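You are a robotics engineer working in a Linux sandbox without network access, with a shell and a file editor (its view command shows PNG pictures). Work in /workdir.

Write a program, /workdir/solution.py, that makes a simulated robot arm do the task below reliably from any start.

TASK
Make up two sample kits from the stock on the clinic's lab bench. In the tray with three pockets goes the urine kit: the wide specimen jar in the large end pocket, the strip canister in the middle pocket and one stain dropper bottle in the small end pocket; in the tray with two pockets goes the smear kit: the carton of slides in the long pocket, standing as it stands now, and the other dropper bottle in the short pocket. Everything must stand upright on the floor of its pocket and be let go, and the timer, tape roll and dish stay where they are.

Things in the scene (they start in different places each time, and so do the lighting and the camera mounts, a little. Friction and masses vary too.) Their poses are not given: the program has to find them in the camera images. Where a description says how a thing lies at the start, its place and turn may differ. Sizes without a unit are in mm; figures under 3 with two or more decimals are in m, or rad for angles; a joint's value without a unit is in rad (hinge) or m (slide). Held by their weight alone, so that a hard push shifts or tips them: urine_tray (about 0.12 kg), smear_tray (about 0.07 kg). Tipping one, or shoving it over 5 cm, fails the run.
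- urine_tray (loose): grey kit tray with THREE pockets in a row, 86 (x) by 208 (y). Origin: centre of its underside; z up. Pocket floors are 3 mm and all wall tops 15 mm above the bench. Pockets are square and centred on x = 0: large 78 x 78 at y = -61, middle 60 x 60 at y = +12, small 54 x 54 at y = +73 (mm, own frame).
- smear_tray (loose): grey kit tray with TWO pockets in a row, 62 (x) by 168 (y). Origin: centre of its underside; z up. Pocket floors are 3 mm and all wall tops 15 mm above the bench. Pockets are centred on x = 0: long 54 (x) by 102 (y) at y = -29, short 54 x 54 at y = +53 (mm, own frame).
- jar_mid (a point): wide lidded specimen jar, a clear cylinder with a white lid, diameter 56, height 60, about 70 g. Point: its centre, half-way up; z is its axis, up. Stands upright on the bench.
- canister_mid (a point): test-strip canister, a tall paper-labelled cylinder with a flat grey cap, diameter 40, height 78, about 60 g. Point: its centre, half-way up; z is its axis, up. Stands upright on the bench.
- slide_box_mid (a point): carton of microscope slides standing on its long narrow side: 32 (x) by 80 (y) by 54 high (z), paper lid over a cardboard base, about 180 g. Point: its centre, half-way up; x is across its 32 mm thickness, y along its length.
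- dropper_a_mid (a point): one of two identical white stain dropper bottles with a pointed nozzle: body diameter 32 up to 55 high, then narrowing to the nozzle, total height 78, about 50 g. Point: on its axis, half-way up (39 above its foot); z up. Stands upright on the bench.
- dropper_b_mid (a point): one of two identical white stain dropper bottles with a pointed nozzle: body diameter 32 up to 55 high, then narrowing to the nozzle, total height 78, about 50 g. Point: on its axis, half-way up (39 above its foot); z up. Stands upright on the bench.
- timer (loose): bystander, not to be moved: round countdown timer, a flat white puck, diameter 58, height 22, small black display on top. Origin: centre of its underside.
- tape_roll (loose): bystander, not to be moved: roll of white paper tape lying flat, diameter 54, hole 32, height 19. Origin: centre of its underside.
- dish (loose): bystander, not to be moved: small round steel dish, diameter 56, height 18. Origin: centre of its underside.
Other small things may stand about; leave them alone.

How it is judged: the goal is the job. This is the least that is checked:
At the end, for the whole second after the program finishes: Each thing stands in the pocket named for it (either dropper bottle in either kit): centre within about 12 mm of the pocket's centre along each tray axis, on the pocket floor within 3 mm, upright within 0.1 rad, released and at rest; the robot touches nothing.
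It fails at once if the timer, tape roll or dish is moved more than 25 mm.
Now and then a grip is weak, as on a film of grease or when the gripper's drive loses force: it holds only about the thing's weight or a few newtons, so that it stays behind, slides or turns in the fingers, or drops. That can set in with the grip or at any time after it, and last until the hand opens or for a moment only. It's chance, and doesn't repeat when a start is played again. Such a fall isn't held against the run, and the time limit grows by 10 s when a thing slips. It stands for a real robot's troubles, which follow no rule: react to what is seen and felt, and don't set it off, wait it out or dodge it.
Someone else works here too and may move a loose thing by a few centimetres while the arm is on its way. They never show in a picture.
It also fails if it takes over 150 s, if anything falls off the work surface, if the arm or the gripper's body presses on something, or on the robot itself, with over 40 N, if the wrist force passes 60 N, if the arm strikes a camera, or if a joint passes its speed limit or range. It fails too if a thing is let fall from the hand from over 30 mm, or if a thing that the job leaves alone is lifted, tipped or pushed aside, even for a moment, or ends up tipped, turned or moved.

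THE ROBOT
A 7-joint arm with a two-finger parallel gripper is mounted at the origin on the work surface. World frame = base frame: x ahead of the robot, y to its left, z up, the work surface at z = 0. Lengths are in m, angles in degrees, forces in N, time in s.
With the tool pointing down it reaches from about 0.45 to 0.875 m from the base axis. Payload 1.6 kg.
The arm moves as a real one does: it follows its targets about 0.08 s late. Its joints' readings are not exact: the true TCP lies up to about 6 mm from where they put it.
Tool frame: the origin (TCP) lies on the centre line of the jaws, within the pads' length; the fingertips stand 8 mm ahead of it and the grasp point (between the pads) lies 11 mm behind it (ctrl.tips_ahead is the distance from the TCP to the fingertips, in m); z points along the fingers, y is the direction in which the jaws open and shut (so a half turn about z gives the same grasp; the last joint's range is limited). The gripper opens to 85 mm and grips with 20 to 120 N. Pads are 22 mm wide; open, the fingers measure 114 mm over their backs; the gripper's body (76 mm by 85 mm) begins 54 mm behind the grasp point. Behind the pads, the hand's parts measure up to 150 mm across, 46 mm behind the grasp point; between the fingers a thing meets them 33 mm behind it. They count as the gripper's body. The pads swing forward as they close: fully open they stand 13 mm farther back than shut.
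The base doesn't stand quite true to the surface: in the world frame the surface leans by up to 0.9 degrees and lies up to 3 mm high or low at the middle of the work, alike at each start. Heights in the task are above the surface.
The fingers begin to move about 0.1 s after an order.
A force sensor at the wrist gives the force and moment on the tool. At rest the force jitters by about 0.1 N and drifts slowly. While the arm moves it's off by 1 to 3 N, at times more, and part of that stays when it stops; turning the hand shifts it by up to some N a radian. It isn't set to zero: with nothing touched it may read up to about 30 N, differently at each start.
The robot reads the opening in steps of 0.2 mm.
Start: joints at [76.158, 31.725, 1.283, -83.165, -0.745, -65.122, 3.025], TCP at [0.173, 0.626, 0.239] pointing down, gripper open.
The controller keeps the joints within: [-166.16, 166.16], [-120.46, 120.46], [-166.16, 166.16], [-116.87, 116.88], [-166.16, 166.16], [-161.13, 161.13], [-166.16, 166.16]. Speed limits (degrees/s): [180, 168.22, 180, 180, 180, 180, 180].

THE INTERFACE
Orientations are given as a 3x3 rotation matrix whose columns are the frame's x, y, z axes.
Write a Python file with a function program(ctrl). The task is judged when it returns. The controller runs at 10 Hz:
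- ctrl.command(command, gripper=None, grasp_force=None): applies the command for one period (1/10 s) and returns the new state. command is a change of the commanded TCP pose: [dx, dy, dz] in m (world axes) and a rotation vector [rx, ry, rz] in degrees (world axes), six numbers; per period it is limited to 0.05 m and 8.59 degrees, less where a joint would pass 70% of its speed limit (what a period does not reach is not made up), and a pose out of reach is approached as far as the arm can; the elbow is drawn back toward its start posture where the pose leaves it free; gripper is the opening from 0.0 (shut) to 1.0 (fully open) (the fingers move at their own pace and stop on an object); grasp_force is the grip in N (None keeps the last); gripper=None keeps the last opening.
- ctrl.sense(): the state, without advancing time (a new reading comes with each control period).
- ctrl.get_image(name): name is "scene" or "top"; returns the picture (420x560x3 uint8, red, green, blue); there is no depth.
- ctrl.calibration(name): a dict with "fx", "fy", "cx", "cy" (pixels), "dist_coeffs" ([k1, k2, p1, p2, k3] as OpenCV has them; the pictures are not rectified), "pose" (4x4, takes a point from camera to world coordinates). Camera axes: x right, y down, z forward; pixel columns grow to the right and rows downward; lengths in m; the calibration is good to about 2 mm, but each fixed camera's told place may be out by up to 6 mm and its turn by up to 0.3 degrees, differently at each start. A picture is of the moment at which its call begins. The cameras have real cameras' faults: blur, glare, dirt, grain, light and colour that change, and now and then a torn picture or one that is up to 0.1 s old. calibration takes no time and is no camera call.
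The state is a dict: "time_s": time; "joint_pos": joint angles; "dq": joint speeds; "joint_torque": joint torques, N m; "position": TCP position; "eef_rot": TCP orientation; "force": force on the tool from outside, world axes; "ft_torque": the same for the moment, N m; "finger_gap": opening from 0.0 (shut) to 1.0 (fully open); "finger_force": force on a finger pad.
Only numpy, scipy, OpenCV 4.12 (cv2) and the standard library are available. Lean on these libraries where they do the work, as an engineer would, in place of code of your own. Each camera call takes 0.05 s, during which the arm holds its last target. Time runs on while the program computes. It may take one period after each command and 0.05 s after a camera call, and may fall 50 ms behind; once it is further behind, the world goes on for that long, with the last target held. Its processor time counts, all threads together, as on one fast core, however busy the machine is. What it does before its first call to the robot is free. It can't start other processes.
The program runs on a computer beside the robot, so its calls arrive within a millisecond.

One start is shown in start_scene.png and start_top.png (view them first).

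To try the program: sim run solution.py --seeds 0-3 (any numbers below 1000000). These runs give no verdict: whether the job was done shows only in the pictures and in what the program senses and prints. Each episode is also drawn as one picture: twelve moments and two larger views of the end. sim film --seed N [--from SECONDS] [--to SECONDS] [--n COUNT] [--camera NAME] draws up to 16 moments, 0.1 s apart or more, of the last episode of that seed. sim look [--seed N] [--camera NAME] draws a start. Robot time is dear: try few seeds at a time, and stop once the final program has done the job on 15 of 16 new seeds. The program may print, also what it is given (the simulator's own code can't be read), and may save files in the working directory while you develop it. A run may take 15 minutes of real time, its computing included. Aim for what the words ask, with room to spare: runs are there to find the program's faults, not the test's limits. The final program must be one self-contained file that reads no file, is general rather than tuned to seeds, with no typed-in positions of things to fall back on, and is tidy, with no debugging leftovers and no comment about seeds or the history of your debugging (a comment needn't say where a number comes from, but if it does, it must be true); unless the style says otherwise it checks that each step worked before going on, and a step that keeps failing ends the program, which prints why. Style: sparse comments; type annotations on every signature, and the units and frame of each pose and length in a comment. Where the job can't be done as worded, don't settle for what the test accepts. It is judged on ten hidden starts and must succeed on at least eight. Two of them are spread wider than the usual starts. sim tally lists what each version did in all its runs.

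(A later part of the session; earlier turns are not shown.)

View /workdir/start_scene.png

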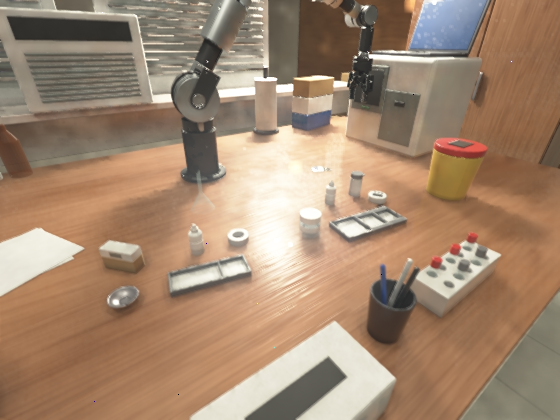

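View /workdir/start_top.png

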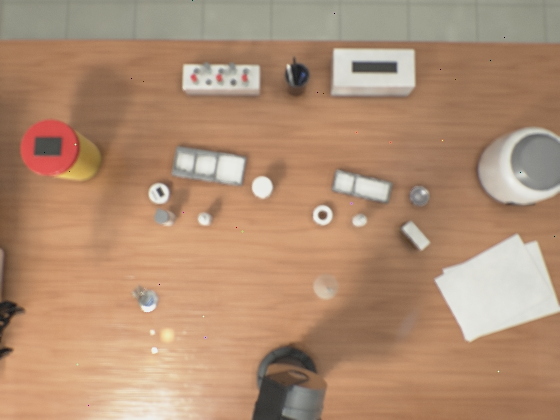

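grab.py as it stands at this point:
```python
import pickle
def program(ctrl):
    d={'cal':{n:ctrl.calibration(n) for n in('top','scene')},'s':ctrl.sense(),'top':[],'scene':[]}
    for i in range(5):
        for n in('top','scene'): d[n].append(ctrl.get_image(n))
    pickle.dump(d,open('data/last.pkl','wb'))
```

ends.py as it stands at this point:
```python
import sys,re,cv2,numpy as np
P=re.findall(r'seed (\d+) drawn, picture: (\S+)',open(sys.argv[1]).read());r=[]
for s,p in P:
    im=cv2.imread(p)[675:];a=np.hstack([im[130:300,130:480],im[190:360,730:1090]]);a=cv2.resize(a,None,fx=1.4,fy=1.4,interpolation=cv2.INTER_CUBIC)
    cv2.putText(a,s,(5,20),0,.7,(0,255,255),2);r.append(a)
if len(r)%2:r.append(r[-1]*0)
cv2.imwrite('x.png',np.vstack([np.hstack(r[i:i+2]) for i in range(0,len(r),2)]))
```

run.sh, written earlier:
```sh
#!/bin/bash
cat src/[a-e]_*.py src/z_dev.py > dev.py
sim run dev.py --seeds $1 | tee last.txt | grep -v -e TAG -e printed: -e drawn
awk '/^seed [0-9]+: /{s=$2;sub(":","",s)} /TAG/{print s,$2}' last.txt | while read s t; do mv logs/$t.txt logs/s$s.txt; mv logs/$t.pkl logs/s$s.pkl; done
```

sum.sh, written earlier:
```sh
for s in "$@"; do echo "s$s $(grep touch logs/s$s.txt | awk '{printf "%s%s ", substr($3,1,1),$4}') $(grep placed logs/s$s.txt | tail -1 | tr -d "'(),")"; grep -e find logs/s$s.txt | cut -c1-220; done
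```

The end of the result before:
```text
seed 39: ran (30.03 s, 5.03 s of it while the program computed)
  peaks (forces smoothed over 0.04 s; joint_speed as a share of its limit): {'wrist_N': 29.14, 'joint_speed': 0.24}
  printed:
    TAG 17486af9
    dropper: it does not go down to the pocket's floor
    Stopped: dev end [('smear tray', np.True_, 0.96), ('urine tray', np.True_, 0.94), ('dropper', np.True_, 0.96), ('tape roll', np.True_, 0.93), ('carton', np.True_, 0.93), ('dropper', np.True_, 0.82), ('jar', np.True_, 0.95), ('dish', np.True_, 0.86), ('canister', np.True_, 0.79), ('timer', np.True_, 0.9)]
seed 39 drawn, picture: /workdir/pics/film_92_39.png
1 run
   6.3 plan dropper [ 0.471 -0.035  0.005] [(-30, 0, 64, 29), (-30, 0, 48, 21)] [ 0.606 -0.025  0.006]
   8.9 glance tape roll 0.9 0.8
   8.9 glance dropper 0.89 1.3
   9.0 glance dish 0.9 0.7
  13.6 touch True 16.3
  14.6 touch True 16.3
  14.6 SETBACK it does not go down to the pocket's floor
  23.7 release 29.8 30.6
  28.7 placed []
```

```bash
cd /workdir; export OMP_NUM_THREADS=1 OPENBLAS_NUM_THREADS=1; for s in $(seq 200 235); do sim run grab.py --seeds $s >/dev/null; mv data/last.pkl data/s$s.pkl; done; python3 tv.py 200 236 | cut -c1-190; python3 - <<'E'
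import pickle,numpy as np
print([[round(np.degrees(np.arctan2(R[1,0],R[0,0]))) for n,p,R in pickle.load(open(f'data/r{s}.pkl','rb'))[0][:2]] for s in range(200,236)])
E
```

```text
200 3.0s n=10 uri 98/93 0.9| sme 99/92 0.3| jar 97/93 0.4| can 94/91 2.5| car 97/87 1.0| dro 96/91 0.4| dro 97/88 1.0| tim 95/95 3.7| tap 93/94 0.7| dis 96/84 0.2| 
201 3.0s n=10 uri 98/96 0.0| sme 99/90 0.6| jar 98/92 1.7| can 97/86 0.3| car 99/93 1.5| dro 96/92 3.4| dro 95/87 0.8| tim 95/93 1.0| tap 94/95 0.2| dis 92/62 0.6| 
202 2.8s n=10 uri 93/84 0.4| sme 94/85 0.4| jar 95/91 1.6| can 88/86 1.4| car 97/90 2.5| dro 90/84 1.0| dro 88/80 1.7| tim 91/87 0.6| tap 92/91 0.9| dis 91/82 0.7| 
203 3.0s n=10 uri 98/93 0.0| sme 98/93 1.1| jar 98/70 2.3| can 95/91 2.1| car 99/87 0.8| dro 97/86 1.2| dro 97/83 2.6| tim 95/72 1.2| tap 93/93 0.6| dis 96/27 5.9| 
204 3.0s n=10 uri 97/86 0.4| sme 98/91 0.3| jar 96/93 1.2| can 97/94 0.7| car 91/97 1.5| dro 95/92 0.5| dro 95/83 0.2| tim 95/94 0.4| tap 94/96 1.8| dis 95/90 0.3| 
205 2.7s n=10 uri 98/84 0.3| sme 99/93 0.4| jar 98/91 0.5| can 95/89 0.3| car 98/89 1.3| dro 97/95 0.0| dro 98/87 1.0| tim 94/94 0.6| tap 94/90 1.2| dis 97/84 0.6| 
206 3.0s n=10 uri 97/92 0.4| sme 98/91 1.9| jar 97/88 1.8| can 94/87 2.5| car 97/78 1.1| dro 97/87 1.3| dro 95/69 0.9| tim 95/88 0.7| tap 95/90 1.4| dis 94/85 0.7| 
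207 3.0s n=10 uri 96/90 0.3| sme 97/94 0.2| jar 96/91 1.1| can 93/84 0.8| car 96/94 0.5| dro 94/89 1.8| dro 92/85 1.7| tim 91/88 1.0| tap 95/93 0.0| dis 92/87 1.7| 
208 2.9s n=10 uri 98/95 0.5| sme 99/95 1.3| jar 98/91 1.1| can 91/88 1.4| car 98/95 0.9| dro 97/92 1.9| dro 96/81 0.5| tim 95/95 0.3| tap 94/97 0.5| dis 96/90 1.3| 
209 2.9s n=10 uri 97/47 1.6| sme 98/86 0.2| jar 98/91 0.2| can 92/92 0.7| car 97/89 1.1| dro 95/91 1.5| dro 91/81 0.0| tim 94/93 2.4| tap 94/90 0.9| dis 91/80 1.4| 
210 3.1s n=10 uri 95/93 0.5| sme 97/94 0.6| jar 96/92 1.6| can 96/91 1.2| car 98/93 0.4| dro 95/88 0.2| dro 95/48 1.6| tim 95/89 0.6| tap 93/95 0.0| dis 91/92 0.3| 
211 3.2s n=10 uri 91/91 2.0| sme 96/93 1.0| jar 94/94 2.1| can 91/97 2.7| car 86/90 2.9| dro 87/90 0.9| dro 64/93 1.5| tim 67/88 1.8| tap 93/94 3.6| dis 96/92 2.1| 
212 3.3s n=10 uri 96/87 0.6| sme 98/89 0.7| jar 98/94 0.7| can 97/69 3.1| car 98/75 7.7| dro 97/94 0.7| dro 97/68 0.0| tim 94/94 2.2| tap 95/94 1.6| dis 98/94 0.5| 
213 3.1s n=10 uri 98/91 0.0| sme 99/93 0.8| jar 98/92 0.8| can 96/76 0.6| car 98/92 0.1| dro 96/95 0.6| dro 96/89 0.8| tim 94/93 2.4| tap 92/82 0.6| dis 93/87 0.6| 
214 3.2s n=10 uri 96/87 0.5| sme 98/82 0.0| jar 97/77 0.6| can 98/84 1.3| car 99/85 1.2| dro 96/85 0.9| dro 97/81 1.1| tim 96/62 2.4| tap 96/96 1.5| dis 94/49 0.1| 
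215 3.0s n=10 uri 97/83 0.5| sme 98/91 0.1| jar 98/88 1.6| can 96/87 0.8| car 98/93 0.2| dro 97/94 0.7| dro 97/88 0.1| tim 95/95 0.8| tap 95/90 1.1| dis 95/91 0.1| 
216 3.3s n=10 uri 97/90 0.4| sme 97/88 1.3| jar 97/91 1.4| can 96/75 2.7| car 99/88 0.2| dro 97/89 0.3| dro 98/86 0.0| tim 95/78 2.7| tap 94/92 0.3| dis 97/79 0.9| 
217 3.0s n=10 uri 97/83 0.3| sme 96/90 1.3| jar 99/92 2.4| can 94/68 1.0| car 97/91 1.3| dro 97/91 1.2| dro 94/76 4.6| tim 95/89 1.3| tap 95/96 1.3| dis 96/85 0.7| 
218 3.0s n=10 uri 97/94 0.1| sme 97/93 0.5| jar 98/95 1.0| can 98/91 0.2| car 97/96 0.8| dro 96/87 1.3| dro 98/82 0.7| tim 95/89 0.9| tap 97/94 0.9| dis 93/91 1.5| 
219 3.6s n=10 uri 97/94 0.2| sme 99/95 0.9| jar 98/88 1.2| can 94/43 5.2| car 98/70 0.8| dro 96/90 0.9| dro 96/90 2.2| tim 96/88 0.2| tap 95/69 0.6| dis 93/94 0.5| 
220 3.1s n=10 uri 98/89 0.8| sme 99/90 0.9| jar 98/86 0.6| can 95/78 1.8| car 99/86 0.1| dro 98/87 0.5| dro 97/85 0.8| tim 95/85 0.9| tap 95/90 1.5| dis 97/88 2.8| 
221 3.3s n=10 uri 98/88 0.2| sme 98/94 1.7| jar 98/87 1.4| can 94/65 2.3| car 97/88 0.9| dro 97/86 0.7| dro 93/32 2.6| tim 95/91 2.1| tap 93/89 0.8| dis 89/83 0.8| 
222 3.2s n=10 uri 98/92 0.8| sme 99/93 0.8| jar 97/90 0.4| can 92/82 1.0| car 97/95 0.9| dro 97/91 0.2| dro 96/85 1.6| tim 95/88 0.7| tap 94/92 2.4| dis 95/85 1.5| 
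223 3.0s n=10 uri 96/79 1.2| sme 97/95 2.0| jar 96/92 0.8| can 91/88 0.9| car 96/92 2.0| dro 93/86 1.5| dro 92/91 0.5| tim 93/94 0.5| tap 91/96 0.8| dis 93/77 1.4| 
224 3.0s n=10 uri 98/90 0.4| sme 99/94 0.6| jar 99/94 1.4| can 98/78 0.6| car 99/88 1.1| dro 98/92 1.6| dro 97/29 7.2| tim 96/87 1.1| tap 93/75 0.3| dis 97/92 1.2| 
225 3.4s n=10 uri 98/91 0.3| sme 99/94 0.4| jar 98/93 1.1| can 97/76 3.2| car 98/95 0.6| dro 98/93 0.3| dro 95/39 1.8| tim 95/92 1.3| tap 93/92 0.2| dis 95/74 2.9| 
226 2.8s n=10 uri 98/82 0.4| sme 99/94 0.2| jar 98/90 1.5| can 96/89 2.1| car 99/95 1.0| dro 97/91 0.8| dro 98/94 0.3| tim 96/96 0.7| tap 95/94 1.0| dis 95/92 1.3| 
227 3.2s n=10 uri 96/93 0.2| sme 96/94 0.9| jar 96/87 0.3| can 94/81 0.5| car 98/90 0.5| dro 89/83 0.6| dro 92/78 0.7| tim 95/88 1.9| tap 95/94 0.3| dis 90/90 0.3| 
228 3.2s n=10 uri 94/94 0.7| sme 96/93 0.2| jar 94/94 1.3| can 89/91 0.3| car 97/94 1.8| dro 89/89 1.6| dro 94/78 3.0| tim 93/92 0.9| tap 95/93 1.5| dis 88/88 0.9| 
229 3.2s n=10 uri 98/93 0.9| sme 94/94 0.3| jar 98/94 2.2| can 96/95 2.2| car 98/95 0.2| dro 97/88 0.6| dro 96/87 2.0| tim 95/92 0.8| tap 95/93 1.6| dis 97/90 0.9| 
230 3.0s n=10 uri 97/83 0.1| sme 98/91 0.3| jar 98/55 3.6| can 96/86 1.0| car 98/74 2.1| dro 94/91 0.5| dro 94/61 2.6| tim 96/93 0.6| tap 95/93 0.8| dis 93/92 0.2| 
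231 3.3s n=10 uri 95/81 1.0| sme 98/87 0.4| jar 96/85 1.4| can 96/85 1.0| car 98/90 0.7| dro 95/82 0.3| dro 95/82 1.5| tim 95/90 1.6| tap 95/83 1.0| dis 92/82 0.7| 
232 3.1s n=10 uri 91/91 0.3| sme 94/93 0.6| jar 91/91 1.8| can 88/90 1.7| car 92/95 1.8| dro 84/95 0.8| dro 85/90 0.5| tim 90/91 1.6| tap 88/75 1.4| dis 94/90 0.0| 
233 3.3s n=10 uri 97/92 0.1| sme 97/93 0.8| jar 96/92 1.9| can 97/92 0.8| car 98/93 0.5| dro 97/96 1.1| dro 97/92 1.3| tim 94/93 1.2| tap 93/95 0.8| dis 98/92 2.1| 
234 2.9s n=10 uri 98/81 0.1| sme 98/89 0.2| jar 96/94 0.5| can 97/75 0.3| car 98/90 1.3| dro 98/94 0.2| dro 98/97 0.5| tim 95/95 0.0| tap 94/92 0.0| dis 95/93 0.9| 
235 2.9s n=10 uri 96/94 0.2| sme 98/94 0.6| jar 97/93 0.5| can 96/77 0.7| car 97/97 0.7| dro 96/95 0.1| dro 93/86 2.6| tim 95/95 1.0| tap 94/94 0.4| dis 96/71 1.6| 
[[-4, -9], [1, 3], [10, 5], [-1, -8], [-7, -8], [-12, -9], [10, -5], [-6, 2], [13, 1], [6, -14], [-1, 3], [2, 4], [3, 8], [-12, -3], [-14, 12], [2, 10], [3, -2], [5, 7], [-11, 4], [-9, 14], [14, 12], [5, -9], [1, 11], [4, -6], [12, -11], [6, -8], [-13, 10], [-4, 13], [13, -6], [-6, -4], [12, 14], [-11, -3], [-3, -7], [-4, -1], [-9, -6], [-4, -12]]
```

```bash
cd /workdir && sim run solution.py --seeds 120-127 | tee f120.txt | tail -80; python3 ends.py f120.txt
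```

```text
seed 120: ran (82.53 s, 10.43 s of it while the program computed)
  peaks (forces smoothed over 0.04 s; joint_speed as a share of its limit): {'wrist_N': 23.14, 'joint_speed': 0.39}
  printed:
    Both kits are made up.
seed 121: ran (86.15 s, 9.55 s of it while the program computed)
  peaks (forces smoothed over 0.04 s; joint_speed as a share of its limit): {'wrist_N': 22.8, 'joint_speed': 0.51}; upsets: ['jar was moved 15 mm at 6.3 s']
  printed:
    jar: the jar seems to have been moved
    Both kits are made up.
seed 122: ran (92.45 s, 10.95 s of it while the program computed)
  peaks (forces smoothed over 0.04 s; joint_speed as a share of its limit): {'wrist_N': 21.34, 'joint_speed': 0.49}; upsets: ['jar was moved 25 mm at 50.1 s']
  printed:
    jar: the jar seems to have been moved
    Both kits are made up.
seed 123: ran (140.84 s, 15.84 s of it while the program computed)
  peaks (forces smoothed over 0.04 s; joint_speed as a share of its limit): {'wrist_N': 17.6, 'joint_speed': 0.7}; upsets: ['jar was moved 18 mm at 7.5 s']
  printed:
    jar: the jar seems to have been moved
    jar: it does not go down to the pocket's floor
    jar: the arm cannot reach the pose
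    jar: the grip is weak
    jar: the arm cannot reach the pose
    jar: the grip is weak
    Stopped: the jar keeps going wrong
seed 124: ran (85.98 s, 11.68 s of it while the program computed)
  peaks (forces smoothed over 0.04 s; joint_speed as a share of its limit): {'wrist_N': 18.37, 'joint_speed': 0.49}
  printed:
    Both kits are made up.
seed 125: ran (84.27 s, 9.67 s of it while the program computed)
  peaks (forces smoothed over 0.04 s; joint_speed as a share of its limit): {'wrist_N': 25.78, 'joint_speed': 0.49}; upsets: ['jar was moved 32 mm at 5.8 s']
  printed:
    Both kits are made up.
seed 126: ran (80.26 s, 8.96 s of it while the program computed)
  peaks (forces smoothed over 0.04 s; joint_speed as a share of its limit): {'wrist_N': 22.71, 'joint_speed': 0.51}; upsets: ['jar was moved 18 mm at 6.7 s']
  printed:
    Both kits are made up.
seed 127: ran (86.77 s, 16.37 s of it while the program computed)
  peaks (forces smoothed over 0.04 s; joint_speed as a share of its limit): {'wrist_N': 29.84, 'joint_speed': 0.52}
  printed:
    Both kits are made up.
seed 120 drawn, picture: /workdir/pics/film_136_120.png
seed 121 drawn, picture: /workdir/pics/film_136_121.png
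seed 122 drawn, picture: /workdir/pics/film_136_122.png
seed 123 drawn, picture: /workdir/pics/film_136_123.png
seed 124 drawn, picture: /workdir/pics/film_136_124.png
seed 125 drawn, picture: /workdir/pics/film_136_125.png
seed 126 drawn, picture: /workdir/pics/film_136_126.png
seed 127 drawn, picture: /workdir/pics/film_136_127.png
8 run
```

View /workdir/x.png

View /workdir/pics/film_136_123.png

```bash
cd /workdir && cat src/a_head.py src/d_arm.py; cat run.sh sum.sh
```

```bash
cd /workdir && cat src/e_task.py
```

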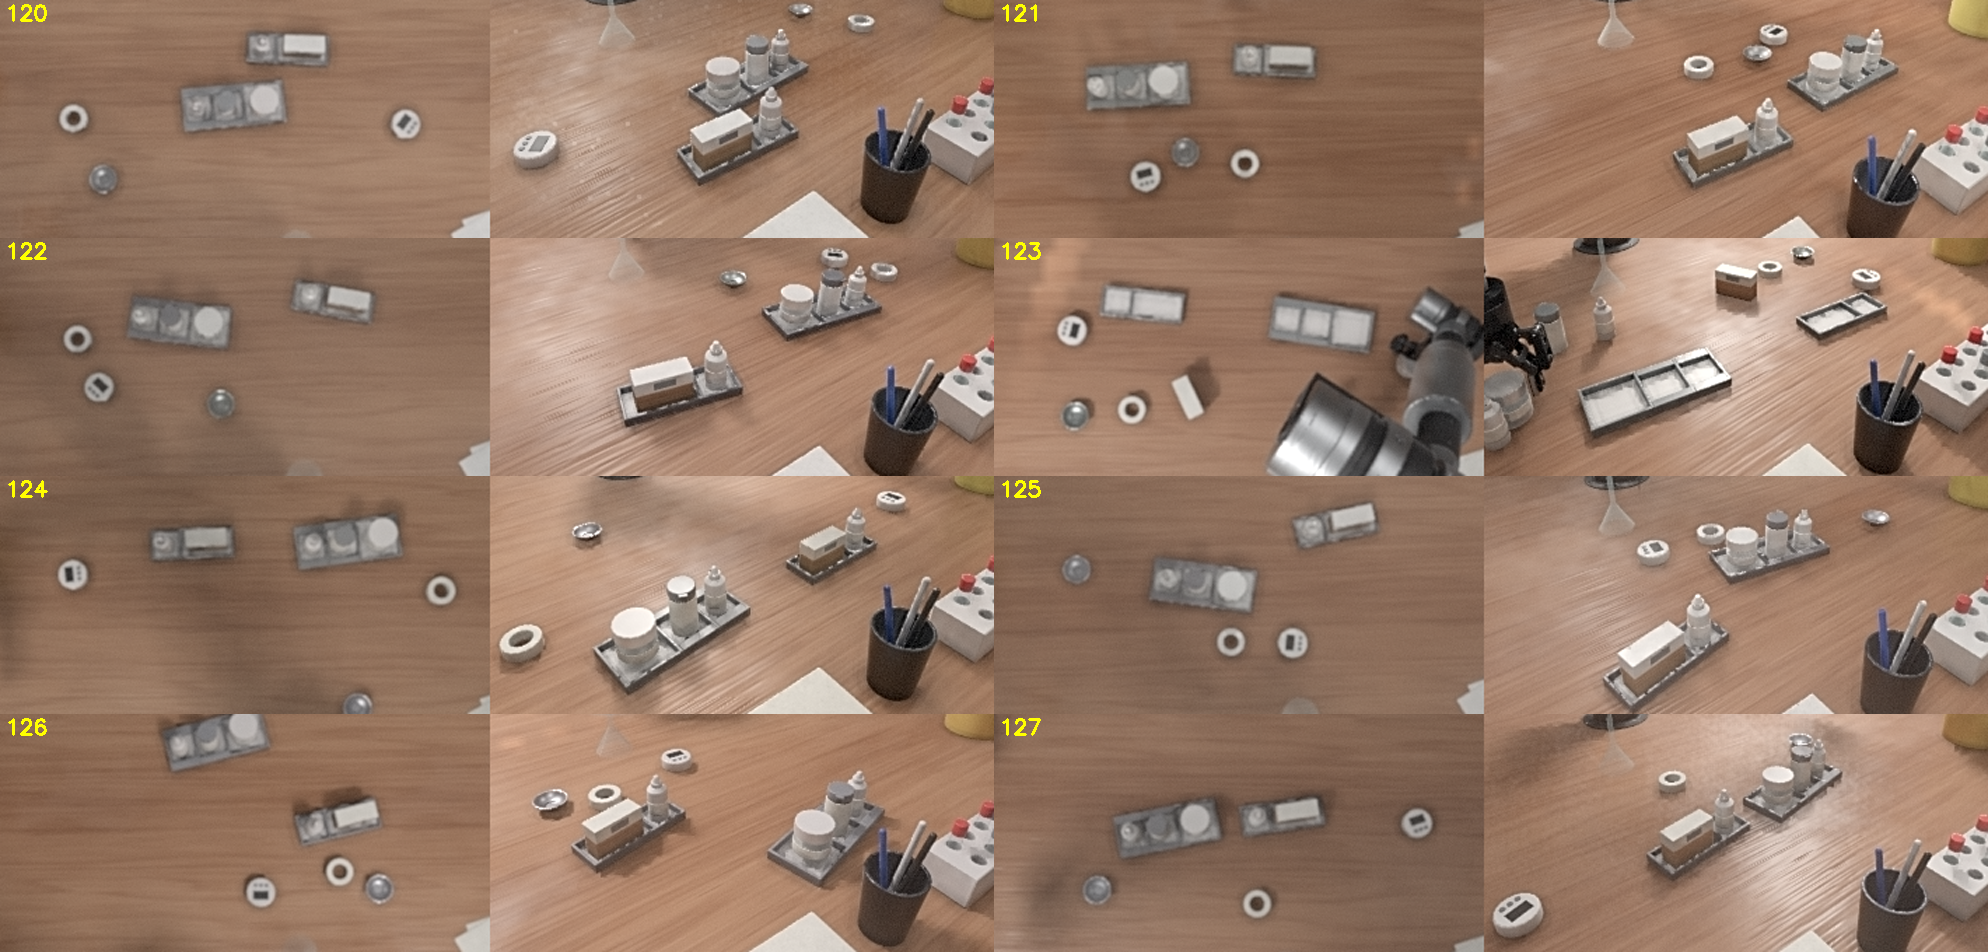

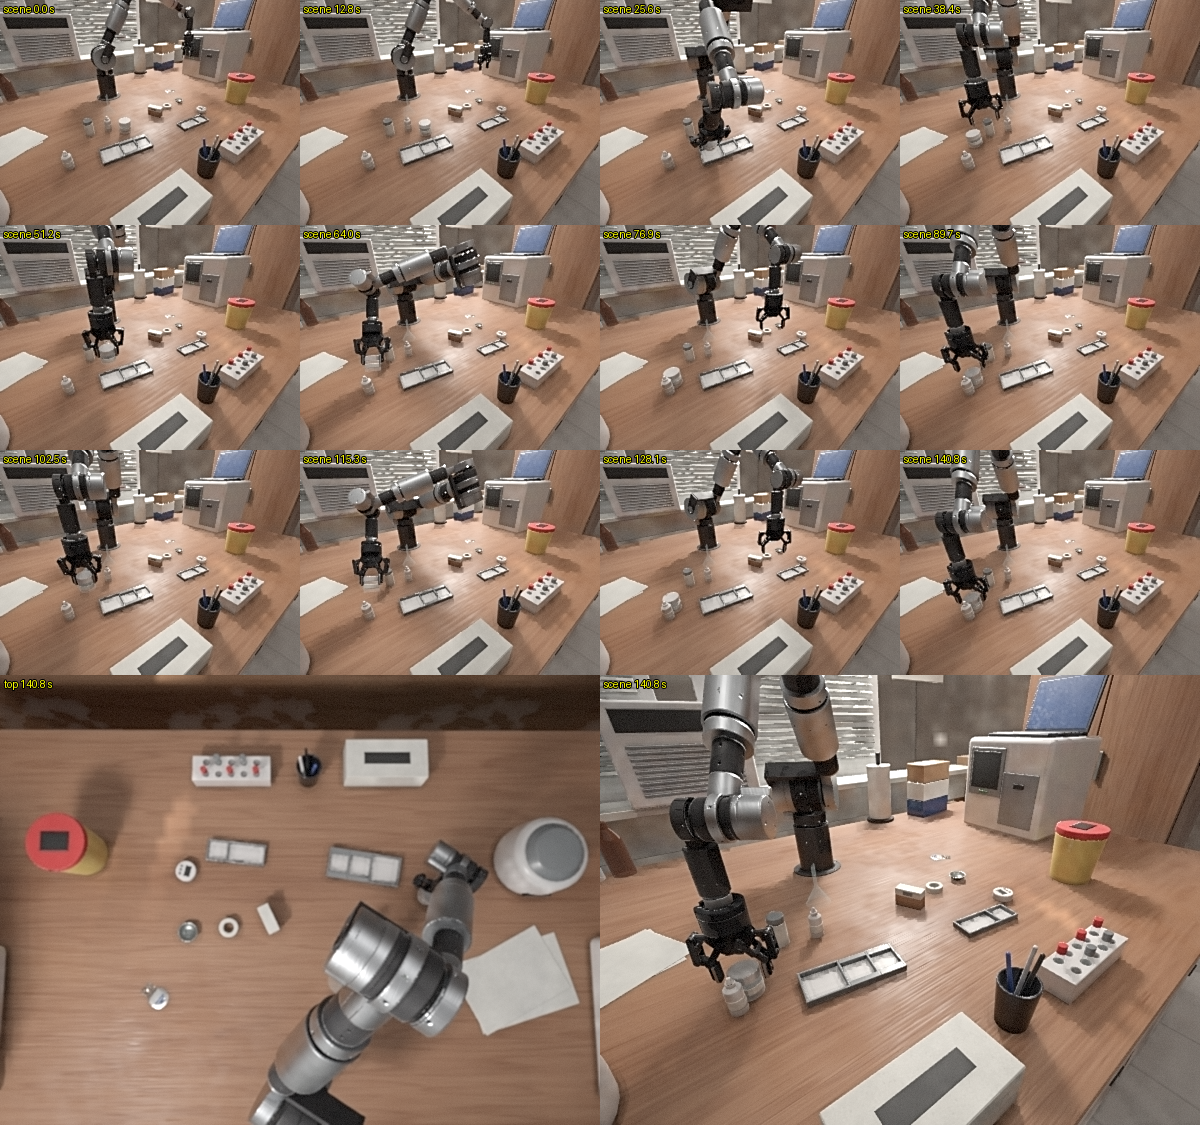

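```text
"""Make up a urine kit and a smear kit from the stock on the bench.

Things are found by drawing their known shapes and fitting the drawings to both cameras.
Lengths are in m, angles in rad, forces in N and poses in the world frame unless noted.
"""
from __future__ import annotations

from collections import Counter
from copy import copy
from dataclasses import dataclass
from typing import Any, Callable, Iterable, Sequence

import cv2
import numpy as np
from scipy.ndimage import maximum_filter
from scipy.optimize import least_squares
from scipy.spatial import ConvexHull
from scipy.spatial.transform import Rotation, Slerp

Array = np.ndarray
Tone = tuple[float, float]  # shares of white and of bench wood in a colour

UP = np.array([0.0, 0.0, 1.0])
BENCH = np.array([-0.0051, 0.0048, 0.0077])  # bench height z = BENCH . (x, y, 1) in m, measured by touch


def bench_z(p: Array) -> float:
    return float(BENCH @ (p[0], p[1], 1.0))


def on_bench(p: Array, height: float = 0.0) -> Array:
    return np.array([p[0], p[1], bench_z(p) + height])


def turn(yaw: float) -> Array:
    c, s = np.cos(yaw), np.sin(yaw)
    return np.array([[c, -s, 0.0], [s, c, 0.0], [0.0, 0.0, 1.0]])


# ---------------------------------------------------------------- arm

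FULL_GAP = 0.085  # m
WRIST_LENGTH = 0.3  # from the wrist joint to the TCP, m
GRIP = 25.0  # N
CREEP = 0.0012  # m per period; contact is so stiff that a faster touch overloads the wrist
# Each joint's axis in its link's frame, and the next joint's place in the frame it turns, m.
CHAIN = (((0, 0, 1), (0, 0, 0.281)), ((0, 1, 0), (0, 0.083, 0)), ((0, 0, 1), (0, 0, 0.512)),
         ((0, -1, 0), (0, -0.064, 0)), ((0, 0, 1), (0, 0, 0.417)), ((0, -1, 0), (0, -0.046, 0)),
         ((0, 0, 1), (0, 0, WRIST_LENGTH)))


class Setback(Exception):
    """A step went wrong in a way that a fresh look and another try may mend."""


def tool_rot(yaw: float, tilt: float = 0.0) -> Array:
    """Tool axes: pointing down with x at heading `yaw`, then leant about the jaw axis, wrist toward x."""
    return Rotation.from_euler("ZY", (yaw, tilt)).as_matrix() @ np.diag([1.0, -1.0, -1.0])


def azimuth(p: Array) -> float:
    return float(np.arctan2(p[1], p[0]))


def arc(start: Array, end: Array, shares: Array) -> Array:
    """Points on a path that is straight in radius, azimuth and height, so it keeps clear of the base."""
    a, b = (np.array([np.hypot(*p[:2]), azimuth(p), p[2]]) for p in (start, end))
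    r, angle, z = (a + np.outer(shares, b - a)).T
    return np.column_stack([r * np.cos(angle), r * np.sin(angle), z])


class Arm:
    def __init__(self, ctrl: Any) -> None:
        self.ctrl = ctrl
        self.state = ctrl.sense()
        self.pos, self.rot = self.state["position"].copy(), self.state["eef_rot"].copy()  # commanded TCP, m, world frame
        self.yaw, self.tilt = azimuth(self.rot[:, 0]), 0.0
        self.held_gap: float | None = None  # m, while something is gripped

    @property
    def gap(self) -> float:
        return float(self.state["finger_gap"]) * FULL_GAP

    @property
    def weak(self) -> bool:
        return self.state["finger_force"] < GRIP / 2

    def step(self, pos: Array, rot: Array, gap: float | None = None) -> None:
        """Command a TCP pose (m, world frame) and a finger opening (m) for one period."""
        spin = Rotation.from_matrix(rot @ self.rot.T).as_rotvec(degrees=True)
        opening = None if gap is None else min(gap / FULL_GAP, 1.0)
        self.state = self.ctrl.command([*(pos - self.pos), *spin], gripper=opening, grasp_force=GRIP)
        self.pos, self.rot = pos, rot
        if self.held_gap is not None and self.gap < self.held_gap - 0.004:
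            self.held_gap = None
            raise Setback("it slipped in the fingers")

    def wait(self, periods: int, gap: float | None = None) -> None:
        for _ in range(periods):
            self.step(self.pos, self.rot, gap)

    def move(self, pos: Array, yaw: float | None = None, tilt: float | None = None, speed: float = 0.45,
             gap: float | None = None) -> None:
        """Go smoothly to a TCP position (m, world frame) at a peak speed in m/s; back off if it lands on something."""
        start = np.array([self.yaw, self.tilt])
        change = np.array([self.yaw if yaw is None else yaw, self.tilt if tilt is None else tilt]) - start
        length = np.linalg.norm(np.diff(arc(self.pos, pos, np.linspace(0, 1, 9)), axis=0), axis=1).sum()
        seconds = max(1.5 * length / speed, 1.5 * np.linalg.norm(change) / 1.35, np.sqrt(6 * length / 1.5))
        t = np.linspace(0, 1, int(seconds * 10) + 2)[1:]
        shares, force = t * t * (3 - 2 * t), self.state["force"]
        for share, point in zip(shares, arc(self.pos, pos, shares)):
            self.yaw, self.tilt = start + share * change
            self.step(point, tool_rot(self.yaw, self.tilt), gap)
            if np.linalg.norm(self.state["force"] - force) > 18 and self.state["force"][2] > force[2] + 5:
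                self.step(self.pos + UP * (self.state["position"][2] + 0.004 - self.pos[2]), self.rot)
                raise Setback("the hand ran into something")

    def settle(self) -> None:
        """Come to rest, and make up whatever the controller cut from the commands."""
        for _ in range(4):
            self.wait(2)
            miss = Rotation.from_matrix(self.rot @ self.state["eef_rot"].T).magnitude()
            if np.linalg.norm(self.pos - self.state["position"]) < 0.003 and miss < 0.015:
                return
            goal, rot = self.pos, self.rot
            self.wait(2)
            self.pos, self.rot = self.state["position"].copy(), self.state["eef_rot"].copy()
            start, turning = self.pos, Slerp([0, 1], Rotation.from_matrix([self.rot, rot]))
            for share in np.linspace(0, 1, 3 + int(max(np.linalg.norm(goal - start) / 0.01, miss / 0.06)))[1:]:
                self.step(start + share * (goal - start), turning(share).as_matrix())
        self.pos, self.rot = self.state["position"].copy(), self.state["eef_rot"].copy()
        raise Setback("the arm cannot reach the pose")

    def creep_down(self, z: float) -> bool:
        """Lower the TCP slowly as far as world height z; say whether it touched something."""
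        force = self.state["force"][2]
        while self.pos[2] > z:
            self.step(self.pos - UP * CREEP, self.rot)
            if self.state["force"][2] - force > 3.5:
                self.step(self.pos + UP * CREEP * 0.8, self.rot)
                return True
        return False

    def grip(self, width: float) -> None:
        """Shut the fingers on something `width` m wide."""
        self.wait(3, gap=0.0)
        for _ in range(12):
            before = self.gap
            self.wait(1)
            if abs(self.gap - before) < 0.0003:
                break
        if abs(self.gap - width) > 0.006:
            raise Setback(f"the fingers shut to {self.gap * 1000:.0f} mm instead of {width * 1000:.0f} mm")
        self.held_gap = self.gap

    def release(self, gap: float) -> None:
        note("release", round(self.state["finger_force"], 1), round(self.gap * 1000, 1))
        self.held_gap = None
        self.wait(3 + int((gap - self.gap) / 0.015), gap)

    def hulls(self) -> list[Array]:
        """Generous convex covers of the arm above the gripper's linkage, m, world frame."""
        rot, joints = np.eye(3), [np.zeros(3)]
        for angle, (axis, reach) in zip(self.state["joint_pos"], CHAIN):
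            rot = rot @ Rotation.from_rotvec(np.multiply(axis, angle), degrees=True).as_matrix()
            joints.append(joints[-1] + rot @ reach)
        joints[7] = joints[7] - rot[:, 2] * 0.18
        ball = block((-1, 0, 1), (-1, 0, 1), (-1, 0, 1))
        ball = np.delete(ball, 13, axis=0)
        ball /= np.linalg.norm(ball, axis=1, keepdims=True)
        # Each link is a capsule: two joints and a radius in m.
        links = ((0, 1, 0.08), (1, 2, 0.11), (2, 3, 0.085), (3, 4, 0.115), (4, 5, 0.065), (5, 6, 0.07), (6, 7, 0.052))
        return [np.vstack([joints[a] + ball * r, joints[b] + ball * r]) for a, b, r in links]


#!/bin/bash
cat src/[a-e]_*.py src/z_dev.py > dev.py
sim run dev.py --seeds $1 | tee last.txt | grep -v -e TAG -e printed: -e drawn
awk '/^seed [0-9]+: /{s=$2;sub(":","",s)} /TAG/{print s,$2}' last.txt | while read s t; do mv logs/$t.txt logs/s$s.txt; mv logs/$t.pkl logs/s$s.pkl; done
for s in "$@"; do echo "s$s $(grep touch logs/s$s.txt | awk '{printf "%s%s ", substr($3,1,1),$4}') $(grep placed logs/s$s.txt | tail -1 | tr -d "'(),")"; grep -e find logs/s$s.txt | cut -c1-220; done
```

```text
# ---------------------------------------------------------------- planning

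KITS = ((JAR, URINE_TRAY, 0), (CANISTER, URINE_TRAY, 1), (DROPPER, URINE_TRAY, 2),
        (CARTON, SMEAR_TRAY, 0), (DROPPER, SMEAR_TRAY, 1))
GRIP_DEPTH = 0.038  # how far a thing may reach behind the TCP and still miss the finger links, m
TWIST = np.radians([-140, 115])  # range of tool heading less azimuth that the last joint allows


@dataclass(eq=False)
class Job:
    shape: Shape
    tray: Thing
    pocket: int
    filled: Thing | None = None

    @property
    def seat(self) -> Array:
        """Centre of the pocket's floor, m, world frame."""
        return self.tray.seats()[self.pocket]

    def holds(self, thing: Thing) -> bool:
        offset = (thing.pos - self.seat) @ self.tray.rot
        in_line = not thing.shape.period or abs(thing.rot[:, 0] @ self.tray.rot[:, 0]) > 0.97
        return thing.upright and in_line and np.abs(offset[:2]).max() < 0.0115


@dataclass
class Grasp:
    tcp: Array  # m, world frame
    yaw: float  # as in tool_rot, rad
    tilt: float  # as in tool_rot, rad
    width: float  # the thing's, along the jaw axis, m
    gap: float  # finger opening, m
    merit: float = 0.0  # roughly the room to spare, m


def hand_points(gap: float) -> Array:
    """Corner points of the gripper, m, tool frame."""
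    return np.vstack([part.corners for part in hand_parts(np.zeros(3), np.eye(3), gap)])


def reachable(grasp: Grasp) -> bool:
    """Whether the joints allow the pose, with the wrist over the work area and away from its singularity."""
    if not TWIST[0] + abs(grasp.tilt) / 2 < grasp.yaw - azimuth(grasp.tcp) < TWIST[1] - abs(grasp.tilt) / 2:
        return False
    wrist = grasp.tcp - tool_rot(grasp.yaw, grasp.tilt)[:, 2] * WRIST_LENGTH
    radius = np.hypot(*wrist[:2])
    return not grasp.tilt or (max(0.52, np.hypot(*grasp.tcp[:2])) < radius < 0.84 and wrist[0] < 0.76 and abs(wrist[1]) < 0.48)


def grasps(thing: Thing, yaws: Iterable[float], tilt: float, spare: float, obstacles: Sequence[Thing],
           eye: Array) -> list[Grasp]:
    """Reachable grasps that open `spare` m wider than the thing, rated by their room and by the view from `eye`."""
    corners, near = thing.corners, [t for t in obstacles if np.linalg.norm(t.centre - thing.centre) < 0.3]
    options = []
    for yaw in yaws:
        rot = tool_rot(yaw, tilt)
        tcp = thing.centre - rot[:, 2] * max(0.0, np.max((thing.centre - corners) @ rot[:, 2]) - GRIP_DEPTH)
        tcp[2] = max(tcp[2], corners[:, 2].min() + (0.03 if thing.upright else 0.018))
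        width = float(np.ptp(corners @ rot[:, 1]))
        options.append(Grasp(tcp, yaw, tilt, width, min(width + spare, FULL_GAP)))
    options = [g for g in options if reachable(g)]
    if not options:
        return []
    local = hand_points(options[0].gap)
    points = np.array([local @ tool_rot(g.yaw, tilt).T + g.tcp for g in options])
    rooms = np.full(len(options), 0.03)
    for other in near:
        rooms = np.minimum(rooms, np.where(points[..., 2] < other.top + 0.004, other.clearance(points), 1.0).min(axis=1))
    for grasp, room in zip(options, rooms):
        in_view = 0.003 * abs(np.cos(grasp.yaw - azimuth(grasp.tcp - eye)))  # fingers beside the thing, not before it
        grasp.merit = min(room, spare / 2 + 0.004) + 0.2 * room + in_view
    return options


def jaw_headings(thing: Thing) -> Array:
    """Tool headings at which the jaws meet a thing squarely."""
    if thing.upright and not thing.shape.period:
        return np.radians(np.arange(-180, 180, 10))
    return azimuth(thing.rot[:, 1 if thing.upright else 2]) + np.pi * np.arange(-1, 2)


def free_spots(near: Array, obstacles: Sequence[Thing]) -> Array:
    """Points of bare bench with room for the hand, the best first; m, world frame."""
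    spots = np.array([on_bench(turn(a) @ (r, 0, 0)) for r in np.arange(0.48, 0.7, 0.02) for a in np.arange(-0.65, 0.66, 0.04)])
    room = np.min([t.clearance(spots) for t in obstacles], axis=0)
    return spots[np.argsort(np.linalg.norm(spots - on_bench(near), axis=1) + 20 * np.maximum(0.08 - room, 0))]


def plan_fill(thing: Thing, job: Job, others: Sequence[Thing], eye: Array, yaw: float) -> tuple[float, Grasp, Grasp]:
    """The merit and the best pair of grasps for taking an upright thing and setting it in a pocket."""
    seated = Thing(thing.shape, job.seat, job.tray.rot)
    takes = [g for spare in (0.032, 0.024, 0.016) for g in grasps(thing, jaw_headings(thing), 0.0, spare, others, eye)]
    leaves = grasps(seated, jaw_headings(seated), 0.0, 0.016, [t for t in others if t is not job.tray], eye)
    blocked = any(collide(seated, t) for t in others)
    return max(((min(a.merit, b.merit + 0.006) + 0.3 * (a.merit + b.merit) - 0.002 * abs(a.yaw - b.yaw)
                 - 0.0005 * abs(a.yaw - yaw) - blocked, a, b) for a in takes for b in leaves), key=lambda p: p[0])


def plan_righting(thing: Thing, others: Sequence[Thing], eye: Array) -> tuple[Grasp, Grasp, Thing]:
    """Two grasps and a goal pose for a fallen thing.

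    It is taken with the hand leaning over its head and stood up with the hand leaning the other way.
    Where that can't be done, it is taken from above and laid down where it can.
    """
    def leaning(thing: Thing, yaws: Iterable[float], tilt_of: Callable[[float], float], spare: float) -> list[Grasp]:
        return [g for yaw in yaws for g in grasps(thing, [yaw], tilt_of(yaw), spare, others, eye) if g.merit > 0.006]

    def over_head(thing: Thing) -> list[Grasp]:
        head = azimuth(thing.rot[:, 2])
        return leaning(thing, jaw_headings(thing), lambda yaw: np.copysign(np.pi / 4, np.cos(yaw - head)), 0.032)

    direct = [] if on_tray(thing, others) else over_head(thing)
    takes = direct or grasps(thing, jaw_headings(thing), 0.0, 0.026, others, eye)
    take = max(takes, key=lambda g: g.merit)
    level = slide(thing, np.array([0, 0, 0, 0, -np.arcsin(thing.rot[2, 2]) * 500 * max(thing.shape.size)]))
    for spot in free_spots(thing.centre, others)[:40]:
        options = []
        for yaw in np.radians(np.arange(-180, 180, 20)):
            goal = level.moved(np.zeros(3), yaw - take.yaw)
            if direct:
                goal = goal.swung(np.cross(goal.rot[:, 2], UP) * np.pi / 2, goal.centre)
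            goal = resting(thing.shape, goal.rot, spot)
            if direct or all(over_head(goal.moved(np.zeros(3), error)) for error in (-0.25, 0.25)):
                options += [(g, goal) for g in leaning(goal, [yaw], lambda _: -take.tilt, 0.03)]
        if options:
            return take, *max(options, key=lambda o: o[0].merit - 0.004 * abs(o[0].yaw - take.yaw))
    raise Setback("there is no room to stand it up")


# ---------------------------------------------------------------- task

HOVER, TRAVEL = 0.11, 0.125  # TCP above the bench with the hand empty, m
PARK = np.array([0.27, 0.49, 0.17])  # TCP clear of both cameras' views of the work, m, world frame
MAX_SETBACKS = 5  # tries with one thing that leave it out of its pocket


class Worker:
    def __init__(self, ctrl: Any) -> None:
        self.ctrl, self.arm = ctrl, Arm(ctrl)
        self.top = Camera("top", ctrl.calibration("top"), 1.1)
        self.side = Camera("scene", ctrl.calibration("scene"), 0.8)
        self.cameras = (self.top, self.side)
        self.things: list[Thing] = []
        self.jobs: list[Job] = []
        self.first_view: tuple[Camera, list[Thing]] = self.top, []
        self.setbacks: Counter[Thing] = Counter()
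        self.in_hand: Thing | None = None  # the held thing in the tool frame
        self.unsettled: Thing | None = None  # let go outside its pocket, so it may have tipped or rolled
        self.hand_eye = HandEye()

    @property
    def offset(self) -> Array:
        return self.hand_eye.at(self.arm.pos)

    def for_arm(self, p: Array) -> Array:
        """The arm's coordinates for a point that the cameras see at p; m, world frame."""
        return p - self.hand_eye.at(p)

    # -- seeing

    def snap(self) -> None:
        self.arm.settle()
        frames = [[self.ctrl.get_image(c.name) for c in self.cameras] for _ in range(3)]
        for camera, pictures in zip(self.cameras, zip(*frames)):
            camera.load(pictures, self.arm.hulls())

    def besides(self, thing: Thing | None) -> list[Thing]:
        return [t for t in self.things if t is not thing]

    def hand(self, offset: Array) -> list[Thing]:
        """The gripper where the cameras see it, given the hand-eye offset (m, world frame)."""
        return hand_parts(self.arm.state["position"] + offset, self.arm.state["eef_rot"], self.arm.gap)

    def held_pose(self, offset: Array) -> Thing:
        rot = self.arm.state["eef_rot"]
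        return Thing(self.in_hand.shape, self.arm.state["position"] + offset + rot @ self.in_hand.pos, rot @ self.in_hand.rot)

    def sight_hand(self, camera: Camera, held: Thing | None = None) -> Array:
        """Fit the gripper in one picture and improve the offset; return the offset lined up sideways with this picture."""
        offset = self.offset
        for _ in range(3):
            hand = self.hand(offset)
            others = self.besides(held) + ([self.held_pose(offset)] if held else [])
            x, score = fit([camera], lambda x: [slide(part, x) for part in hand], 2, others)
            offset = offset + np.append(x, 0.0) / 1000
            if np.linalg.norm(x) < 2:
                break
        note("hand", camera.name, round(score, 2), (offset * 1000).round(1)[:2], "was", (self.offset * 1000).round(1)[:2])
        if score < 0.4 or np.linalg.norm(offset) > 0.025:
            return self.offset
        self.hand_eye.add(self.arm.pos, offset, camera.pos)
        across = np.cross(self.arm.pos - camera.pos, UP)
        return self.offset + across * ((offset - self.offset) @ across) / (across @ across)

    def take_stock(self) -> None:
        for _ in range(3):
            self.snap()
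            self.things = survey(self.top, self.side)
            shapes = [t.shape for t in self.things]
            missing = {s.name for s in TRAYS + STOCK if shapes.count(s) < INVENTORY.count(s)}
            if not missing:
                self.first_view = copy(self.top), [copy(t) for t in self.things]
                self.jobs = [Job(shape, self.things[shapes.index(tray)], pocket) for shape, tray, pocket in KITS]
                return
        raise Setback(f"cannot find the {', '.join(sorted(missing))}")

    def update(self, thing: Thing, seen: Thing) -> None:
        if apart(thing, seen) > 0.005:
            for rider in (job.filled for job in self.jobs if job.tray is thing and job.filled):
                rider.pos = seen.world((rider.pos - thing.pos) @ thing.rot)
                rider.rot = seen.rot @ thing.rot.T @ rider.rot
        thing.pos, thing.rot = seen.pos, seen.rot

    def look(self) -> None:
        """Park the arm, locate everything afresh and check the filled pockets."""
        arm, dropped, self.unsettled = self.arm, self.unsettled, None
        if arm.pos[2] < bench_z(arm.pos) + TRAVEL:
            arm.move(on_bench(arm.pos, TRAVEL))
        if arm.tilt:
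            arm.move(arm.pos, tilt=0.0)
        arm.move(PARK, float(np.clip(arm.yaw, *(azimuth(PARK) + TWIST))), speed=0.48)
        self.snap()
        hand = self.hand(self.sight_hand(self.top))
        lost = []
        for thing in self.things:
            score, seen = track(self.cameras, thing, [t for t in self.besides(thing) if t is not dropped] + hand)
            note("look", thing.shape.name, round(score, 2), round(apart(thing, seen) * 1000, 1))
            if score > 0.35:
                self.update(thing, seen)
            if thing.shape in STOCK and score < (0.8 if thing is dropped else max(0.2, 0.6 * thing.score)):
                lost.append(thing)
            thing.score = score
        for thing in lost:
            self.find(thing, hand)
        for job in self.jobs:
            if job.filled and not job.holds(job.filled):
                print(f"{job.shape.name}: not seen standing in its pocket")
                self.count_setback(job.filled)
                job.filled = None

    def is_clutter(self, guess: Thing) -> bool:
        """Whether a match is to something unlisted that has been there from the start."""
        first, things = self.first_view
        spot = self.top.cover([guess.corners], self.top.hidden.shape) > 0
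        then, now = ((c.planes - c.bare)[spot, 0].sum() for c in (first, self.top))
        return then > 0.6 * now and all(overlap(guess, t) < 0.1 for t in things)

    def find(self, thing: Thing, hand: list[Thing]) -> None:
        """Search the bench and the trays for a thing that may have fallen."""
        others, shape = self.besides(thing) + hand, thing.shape
        guesses = bench_guesses(self.cameras, shape, headings(shape) + fallen_poses(shape), others)
        fits = [(thing.score + 0.05, thing), best_fit(self.cameras, [g for g in guesses if not self.is_clutter(g)], others)]
        for tray in (t for t in self.things if t.shape.pockets):
            if max(score for score, _ in fits) < 0.7 and tray.clearance(thing.centre) < 0.1:
                fits.append(best_fit(self.cameras, tray_guesses(self.cameras, shape, tray, others), others))
        note("find", shape.name, [(round(s, 2), t and t.centre.round(3).tolist(), t and t.rot[:, 2].round(2).tolist()) for s, t in fits])
        score, seen = max((f for f in fits if f[1] is thing or f[0] > 0.45), key=lambda f: f[0])
        if score < 0.2:
            if all(job.filled is not thing for job in self.jobs):
                raise Setback(f"cannot find the {shape.name} any more")
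            print(f"{shape.name}: set down in its pocket and seen nowhere else, but too hard to see there")
        if seen is not thing:
            thing.pos, thing.rot, thing.score = seen.pos, seen.rot, score

    def check_target(self, thing: Thing) -> None:
        """From above a thing, make sure that it and its neighbours are still where the plan has them."""
        self.snap()
        self.sight_hand(self.top)
        hand = self.hand(self.sight_hand(self.side))
        for other in self.things:
            if other.clearance(thing.centre) < 0.09:
                score, seen = track(self.cameras, other, self.besides(other) + hand)
                note("glance", other.shape.name, round(score, 2), round(apart(other, seen) * 1000, 1))
                if apart(other, seen) > 0.011 and score > (0.8 if self.setbacks[thing] else 0.5):
                    raise Setback(f"the {other.shape.name} seems to have been moved")
                if other is thing and score < 0.5 and not self.setbacks[thing]:
                    raise Setback("it is hidden from here, so it needs a second look")

    def check_load(self, held: Thing, tray: Thing) -> bool:
        """Follow the tray, and any sliding or swinging of the held thing; say whether the thing was seen."""
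        self.snap()
        offset = self.sight_hand(self.side, held)
        hand, expected = self.hand(offset), self.held_pose(offset)
        tcp, rot = self.arm.state["position"] + offset, self.arm.state["eef_rot"]
        score, seen = track(self.cameras, tray, [t for t in self.besides(held) if t is not tray] + hand + [expected])
        note("glance", tray.shape.name, round(score, 2), round(apart(tray, seen) * 1000, 1))
        if score > 0.55 and apart(tray, seen) > 0.005:
            self.update(tray, seen)

        def sagged(x: Array) -> Thing:
            """Slid down by x[0] mm and swung about the jaw axis so that its foot moves about x[1] mm."""
            return expected.moved(-UP * x[0] / 1000).swung(rot[:, 1] * x[1] / 40, tcp)

        others = self.besides(held) + hand
        unmoved = Patch(self.side, [expected], others).score([expected])
        fits = []
        for start in np.array([(0.0, 0.0), (9, 0), (18, 0), (27, 0), (0, 16), (0, -16), (12, 20), (12, -20)]):
            x, score = fit([self.side], lambda x: [sagged(x + start)], 2, others)
            fits.append((score - 0.08 * start.any(), *(x + start)))
            if fits[0][0] > 0.65 and np.abs(fits[0][1:]).max() < 5:
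                break
        score, *x = max(fits)
        note("sag", round(unmoved, 2), np.round(sorted(fits)[::-1][:2], 2).tolist())
        if score > max(0.45, unmoved + 0.12):
            actual = sagged(np.where((x[0] > 6, abs(x[1]) > 8), x, 0.0))
            self.in_hand = Thing(held.shape, (actual.pos - tcp) @ rot, rot.T @ actual.rot)
        return score > 0.45

    # -- acting

    def pick(self, thing: Thing, grasp: Grasp) -> None:
        """Hover, check the view, feel the way down past the thing's rim and grip it."""
        arm = self.arm
        arm.move(on_bench(self.for_arm(grasp.tcp), HOVER), grasp.yaw, gap=grasp.gap)
        if grasp.tilt:
            arm.move(arm.pos, tilt=grasp.tilt)
        self.check_target(thing)
        tcp = self.for_arm(grasp.tcp)
        arm.move(np.append(tcp[:2], arm.pos[2]))
        rim = thing.pos[2] + 0.056 if thing.shape is DROPPER and thing.upright else thing.top
        level = rim - (hand_points(grasp.gap) @ arm.rot.T)[:, 2].min()  # TCP height with the fingertips at the rim
        arm.move(np.append(tcp[:2], level + 0.005), speed=0.2)
        arm.wait(1)
        if arm.creep_down(level - 0.004 if thing.upright else tcp[2]) and arm.pos[2] > min(tcp[2] + 0.012, level - 0.006):
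            raise Setback("a finger came down on something")
        if thing.upright:
            arm.move(tcp, speed=0.12)
            arm.wait(1)
        rot = arm.state["eef_rot"]
        local = Thing(thing.shape, (thing.pos - arm.state["position"] - self.offset) @ rot, rot.T @ thing.rot)
        self.in_hand = local.moved(-local.centre * (0, 1, 0))  # the jaws will centre it
        arm.grip(grasp.width)

    def stance(self, spot: Array, yaw: float, standing: bool) -> tuple[Array, float, float]:
        """TCP (m, world frame), yaw and tilt that rest the held thing squarely with its underside on a spot."""
        x, _, z = self.in_hand.rot[:, 2]
        tilt = np.arctan2(-x, -z) if standing else np.arctan(z / x)
        tilt = float(np.clip(tilt, -0.9, 0.9)) if abs(tilt) > 0.03 else 0.0
        rot = tool_rot(yaw, tilt)
        under = np.append((rot @ self.in_hand.centre)[:2], (self.in_hand.corners @ rot[2]).min())
        return self.for_arm(spot - under), yaw, tilt

    def carry(self, thing: Thing, spot: Array, yaw: float, standing: bool) -> float:
        """Take the held thing over a spot, no higher than the way needs; return its height above the spot, m."""
        arm = self.arm
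        route = arc(thing.centre, spot, np.linspace(0, 1, 30))
        tops = [t.top - bench_z(t.pos) for t in self.besides(thing) if t.clearance(route).min() < 0.075]
        tcp, _, tilt = self.stance(spot, yaw, standing)
        height = max([0.04, *tops]) + 0.015 + (0.03 if tilt else 0.0)
        arm.move(arm.pos + UP * height, speed=0.2)
        if arm.weak:
            raise Setback("the grip is weak")
        if arm.tilt:
            arm.move(arm.pos, tilt=0.0)
        arm.move(tcp + UP * height, yaw, speed=0.28)
        if tilt:
            arm.move(arm.pos, tilt=tilt)
        return height

    def put(self, thing: Thing, grasp: Grasp, goal: Thing, job: Job | None = None) -> None:
        """Carry the held thing to a goal pose on the bench or in a job's pocket, feel it land and let go."""
        arm = self.arm

        def stance(height: float) -> tuple[Array, float, float]:
            if not job:
                return self.stance(on_bench(goal.centre, height), grasp.yaw, goal.upright)
            return self.stance(job.seat + UP * height, grasp.yaw + azimuth(job.tray.rot[:, 0] @ goal.rot), True)

        height = self.carry(thing, job.seat if job else on_bench(goal.centre), grasp.yaw, goal.upright)
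        as_gripped = self.in_hand
        for last_try in (False, True):
            seen = job and self.check_load(thing, job.tray)
            if np.linalg.norm(stance(height)[0][:2] - arm.pos[:2]) > 0.004:
                tcp, yaw, tilt = stance(height)
                arm.move(np.append(tcp[:2], arm.pos[2]), yaw, tilt, speed=0.15)
            arm.move(*stance(0.017 if seen else 0.028), speed=0.15)
            arm.wait(1)
            floor = stance(0.0)[0][2]
            unslid = floor + (self.in_hand.corners @ arm.rot[2]).min() - (as_gripped.corners @ arm.rot[2]).min()
            touched = arm.creep_down(min(floor, unslid) - (0.004 if job else 0.012))
            note("touch", touched, round((arm.state["position"][2] - floor) * 1000, 1))
            landed = arm.state["position"][2] - floor < 0.008
            if landed or last_try:
                break
            height = 0.035
            arm.move(*stance(height), speed=0.15)
        if job and not landed:
            raise Setback("it does not go down to the pocket's floor")
        self.let_go(thing, grasp.gap)
        if job:
            thing.pos, thing.rot, job.filled, self.unsettled = job.seat, job.tray.rot, thing, None
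        else:
            thing.pos, thing.rot = goal.pos, goal.rot

    def let_go(self, thing: Thing, gap: float) -> None:
        """Open the fingers to `gap` m and expect the thing below them."""
        where = self.held_pose(self.offset)
        where = resting(thing.shape, turn(azimuth(where.rot[:, 0])) if where.upright else where.rot, where.centre)
        thing.pos, thing.rot, thing.score = where.pos, where.rot, 0.0
        self.in_hand, self.unsettled = None, thing
        self.arm.release(gap)

    def abandon(self, thing: Thing) -> None:
        """After a setback, set down whatever is still between the fingers."""
        arm = self.arm
        arm.held_gap = None
        arm.wait(4)
        if arm.gap > 0.003:
            spot = on_bench(self.held_pose(self.offset).centre)
            clear = [thing.centre]
            if arm.gap < thing.shape.size[0] - 0.004:  # it barely hangs on, so an empty pocket below will do too
                clear += [job.seat for job in self.jobs if job.shape is thing.shape and not job.filled]
            if all(np.linalg.norm(spot - on_bench(p)) > 0.012 for p in clear):
                spot = free_spots(spot, self.besides(thing))[0]
                arm.move(on_bench(arm.pos, 0.17), speed=0.15)
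                arm.move(on_bench(self.for_arm(spot), 0.17), speed=0.15)
            arm.move(np.append(arm.pos[:2], min(arm.pos[2], spot[2] + 0.09)), speed=0.15)
            arm.wait(1)
            arm.creep_down(spot[2] - (self.in_hand.corners @ arm.rot[2]).min() - 0.003)
        self.let_go(thing, min(arm.gap + 0.024, FULL_GAP) if arm.gap > 0.003 else thing.shape.size[0] + 0.01)

    def count_setback(self, thing: Thing) -> None:
        self.setbacks[thing] += 1
        if self.setbacks[thing] > MAX_SETBACKS:
            raise Setback(f"the {thing.shape.name} keeps going wrong")

    def next_step(self) -> tuple[Thing, Grasp, Grasp, Thing, Job | None]:
        """Fallen things come first, then whichever move has the most room."""
        loose = [t for t in self.things if t.shape in STOCK and all(j.filled is not t for j in self.jobs)]
        for thing in loose:
            if not thing.upright:
                return thing, *plan_righting(thing, self.besides(thing), self.side.pos), None
        plans = [(*plan_fill(t, j, self.besides(t), self.side.pos, self.arm.yaw), t, j)
                 for j in self.jobs for t in loose if not j.filled and t.shape is j.shape]
        _, take, leave, thing, job = max(plans, key=lambda p: p[0] - 0.01 * np.linalg.norm(p[3].pos - p[4].seat))
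        return thing, take, leave, Thing(thing.shape, job.seat, job.tray.rot), job

    def run(self) -> None:
        self.take_stock()
        self.look()
        while not all(job.filled for job in self.jobs):
            thing, take, leave, goal, job = self.next_step()
            note("plan", thing.shape.name, thing.pos.round(3), [(round(np.degrees(g.yaw)), round(np.degrees(g.tilt)), round(g.gap * 1000), round(float(g.merit) * 1000)) for g in (take, leave)], goal.pos.round(3))
            try:
                self.pick(thing, take)
                self.put(thing, leave, goal, job)
            except Setback as setback:
                print(f"{thing.shape.name}: {setback}")
                note("SETBACK", setback)
                if self.in_hand:
                    self.abandon(thing)
            if not (job and job.filled):
                self.count_setback(thing)
            self.look()
            note("placed", [(j.shape.name, ((j.filled.pos - j.seat) @ j.tray.rot * 1000).round(1)[:2].tolist(), round(j.filled.score, 2)) for j in self.jobs if j.filled])


def program(ctrl: Any) -> None:
    cv2.setNumThreads(1)
    try:
        Worker(ctrl).run()
        print("Both kits are made up.")
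    except Setback as setback:
        print(f"Stopped: {setback}")
```

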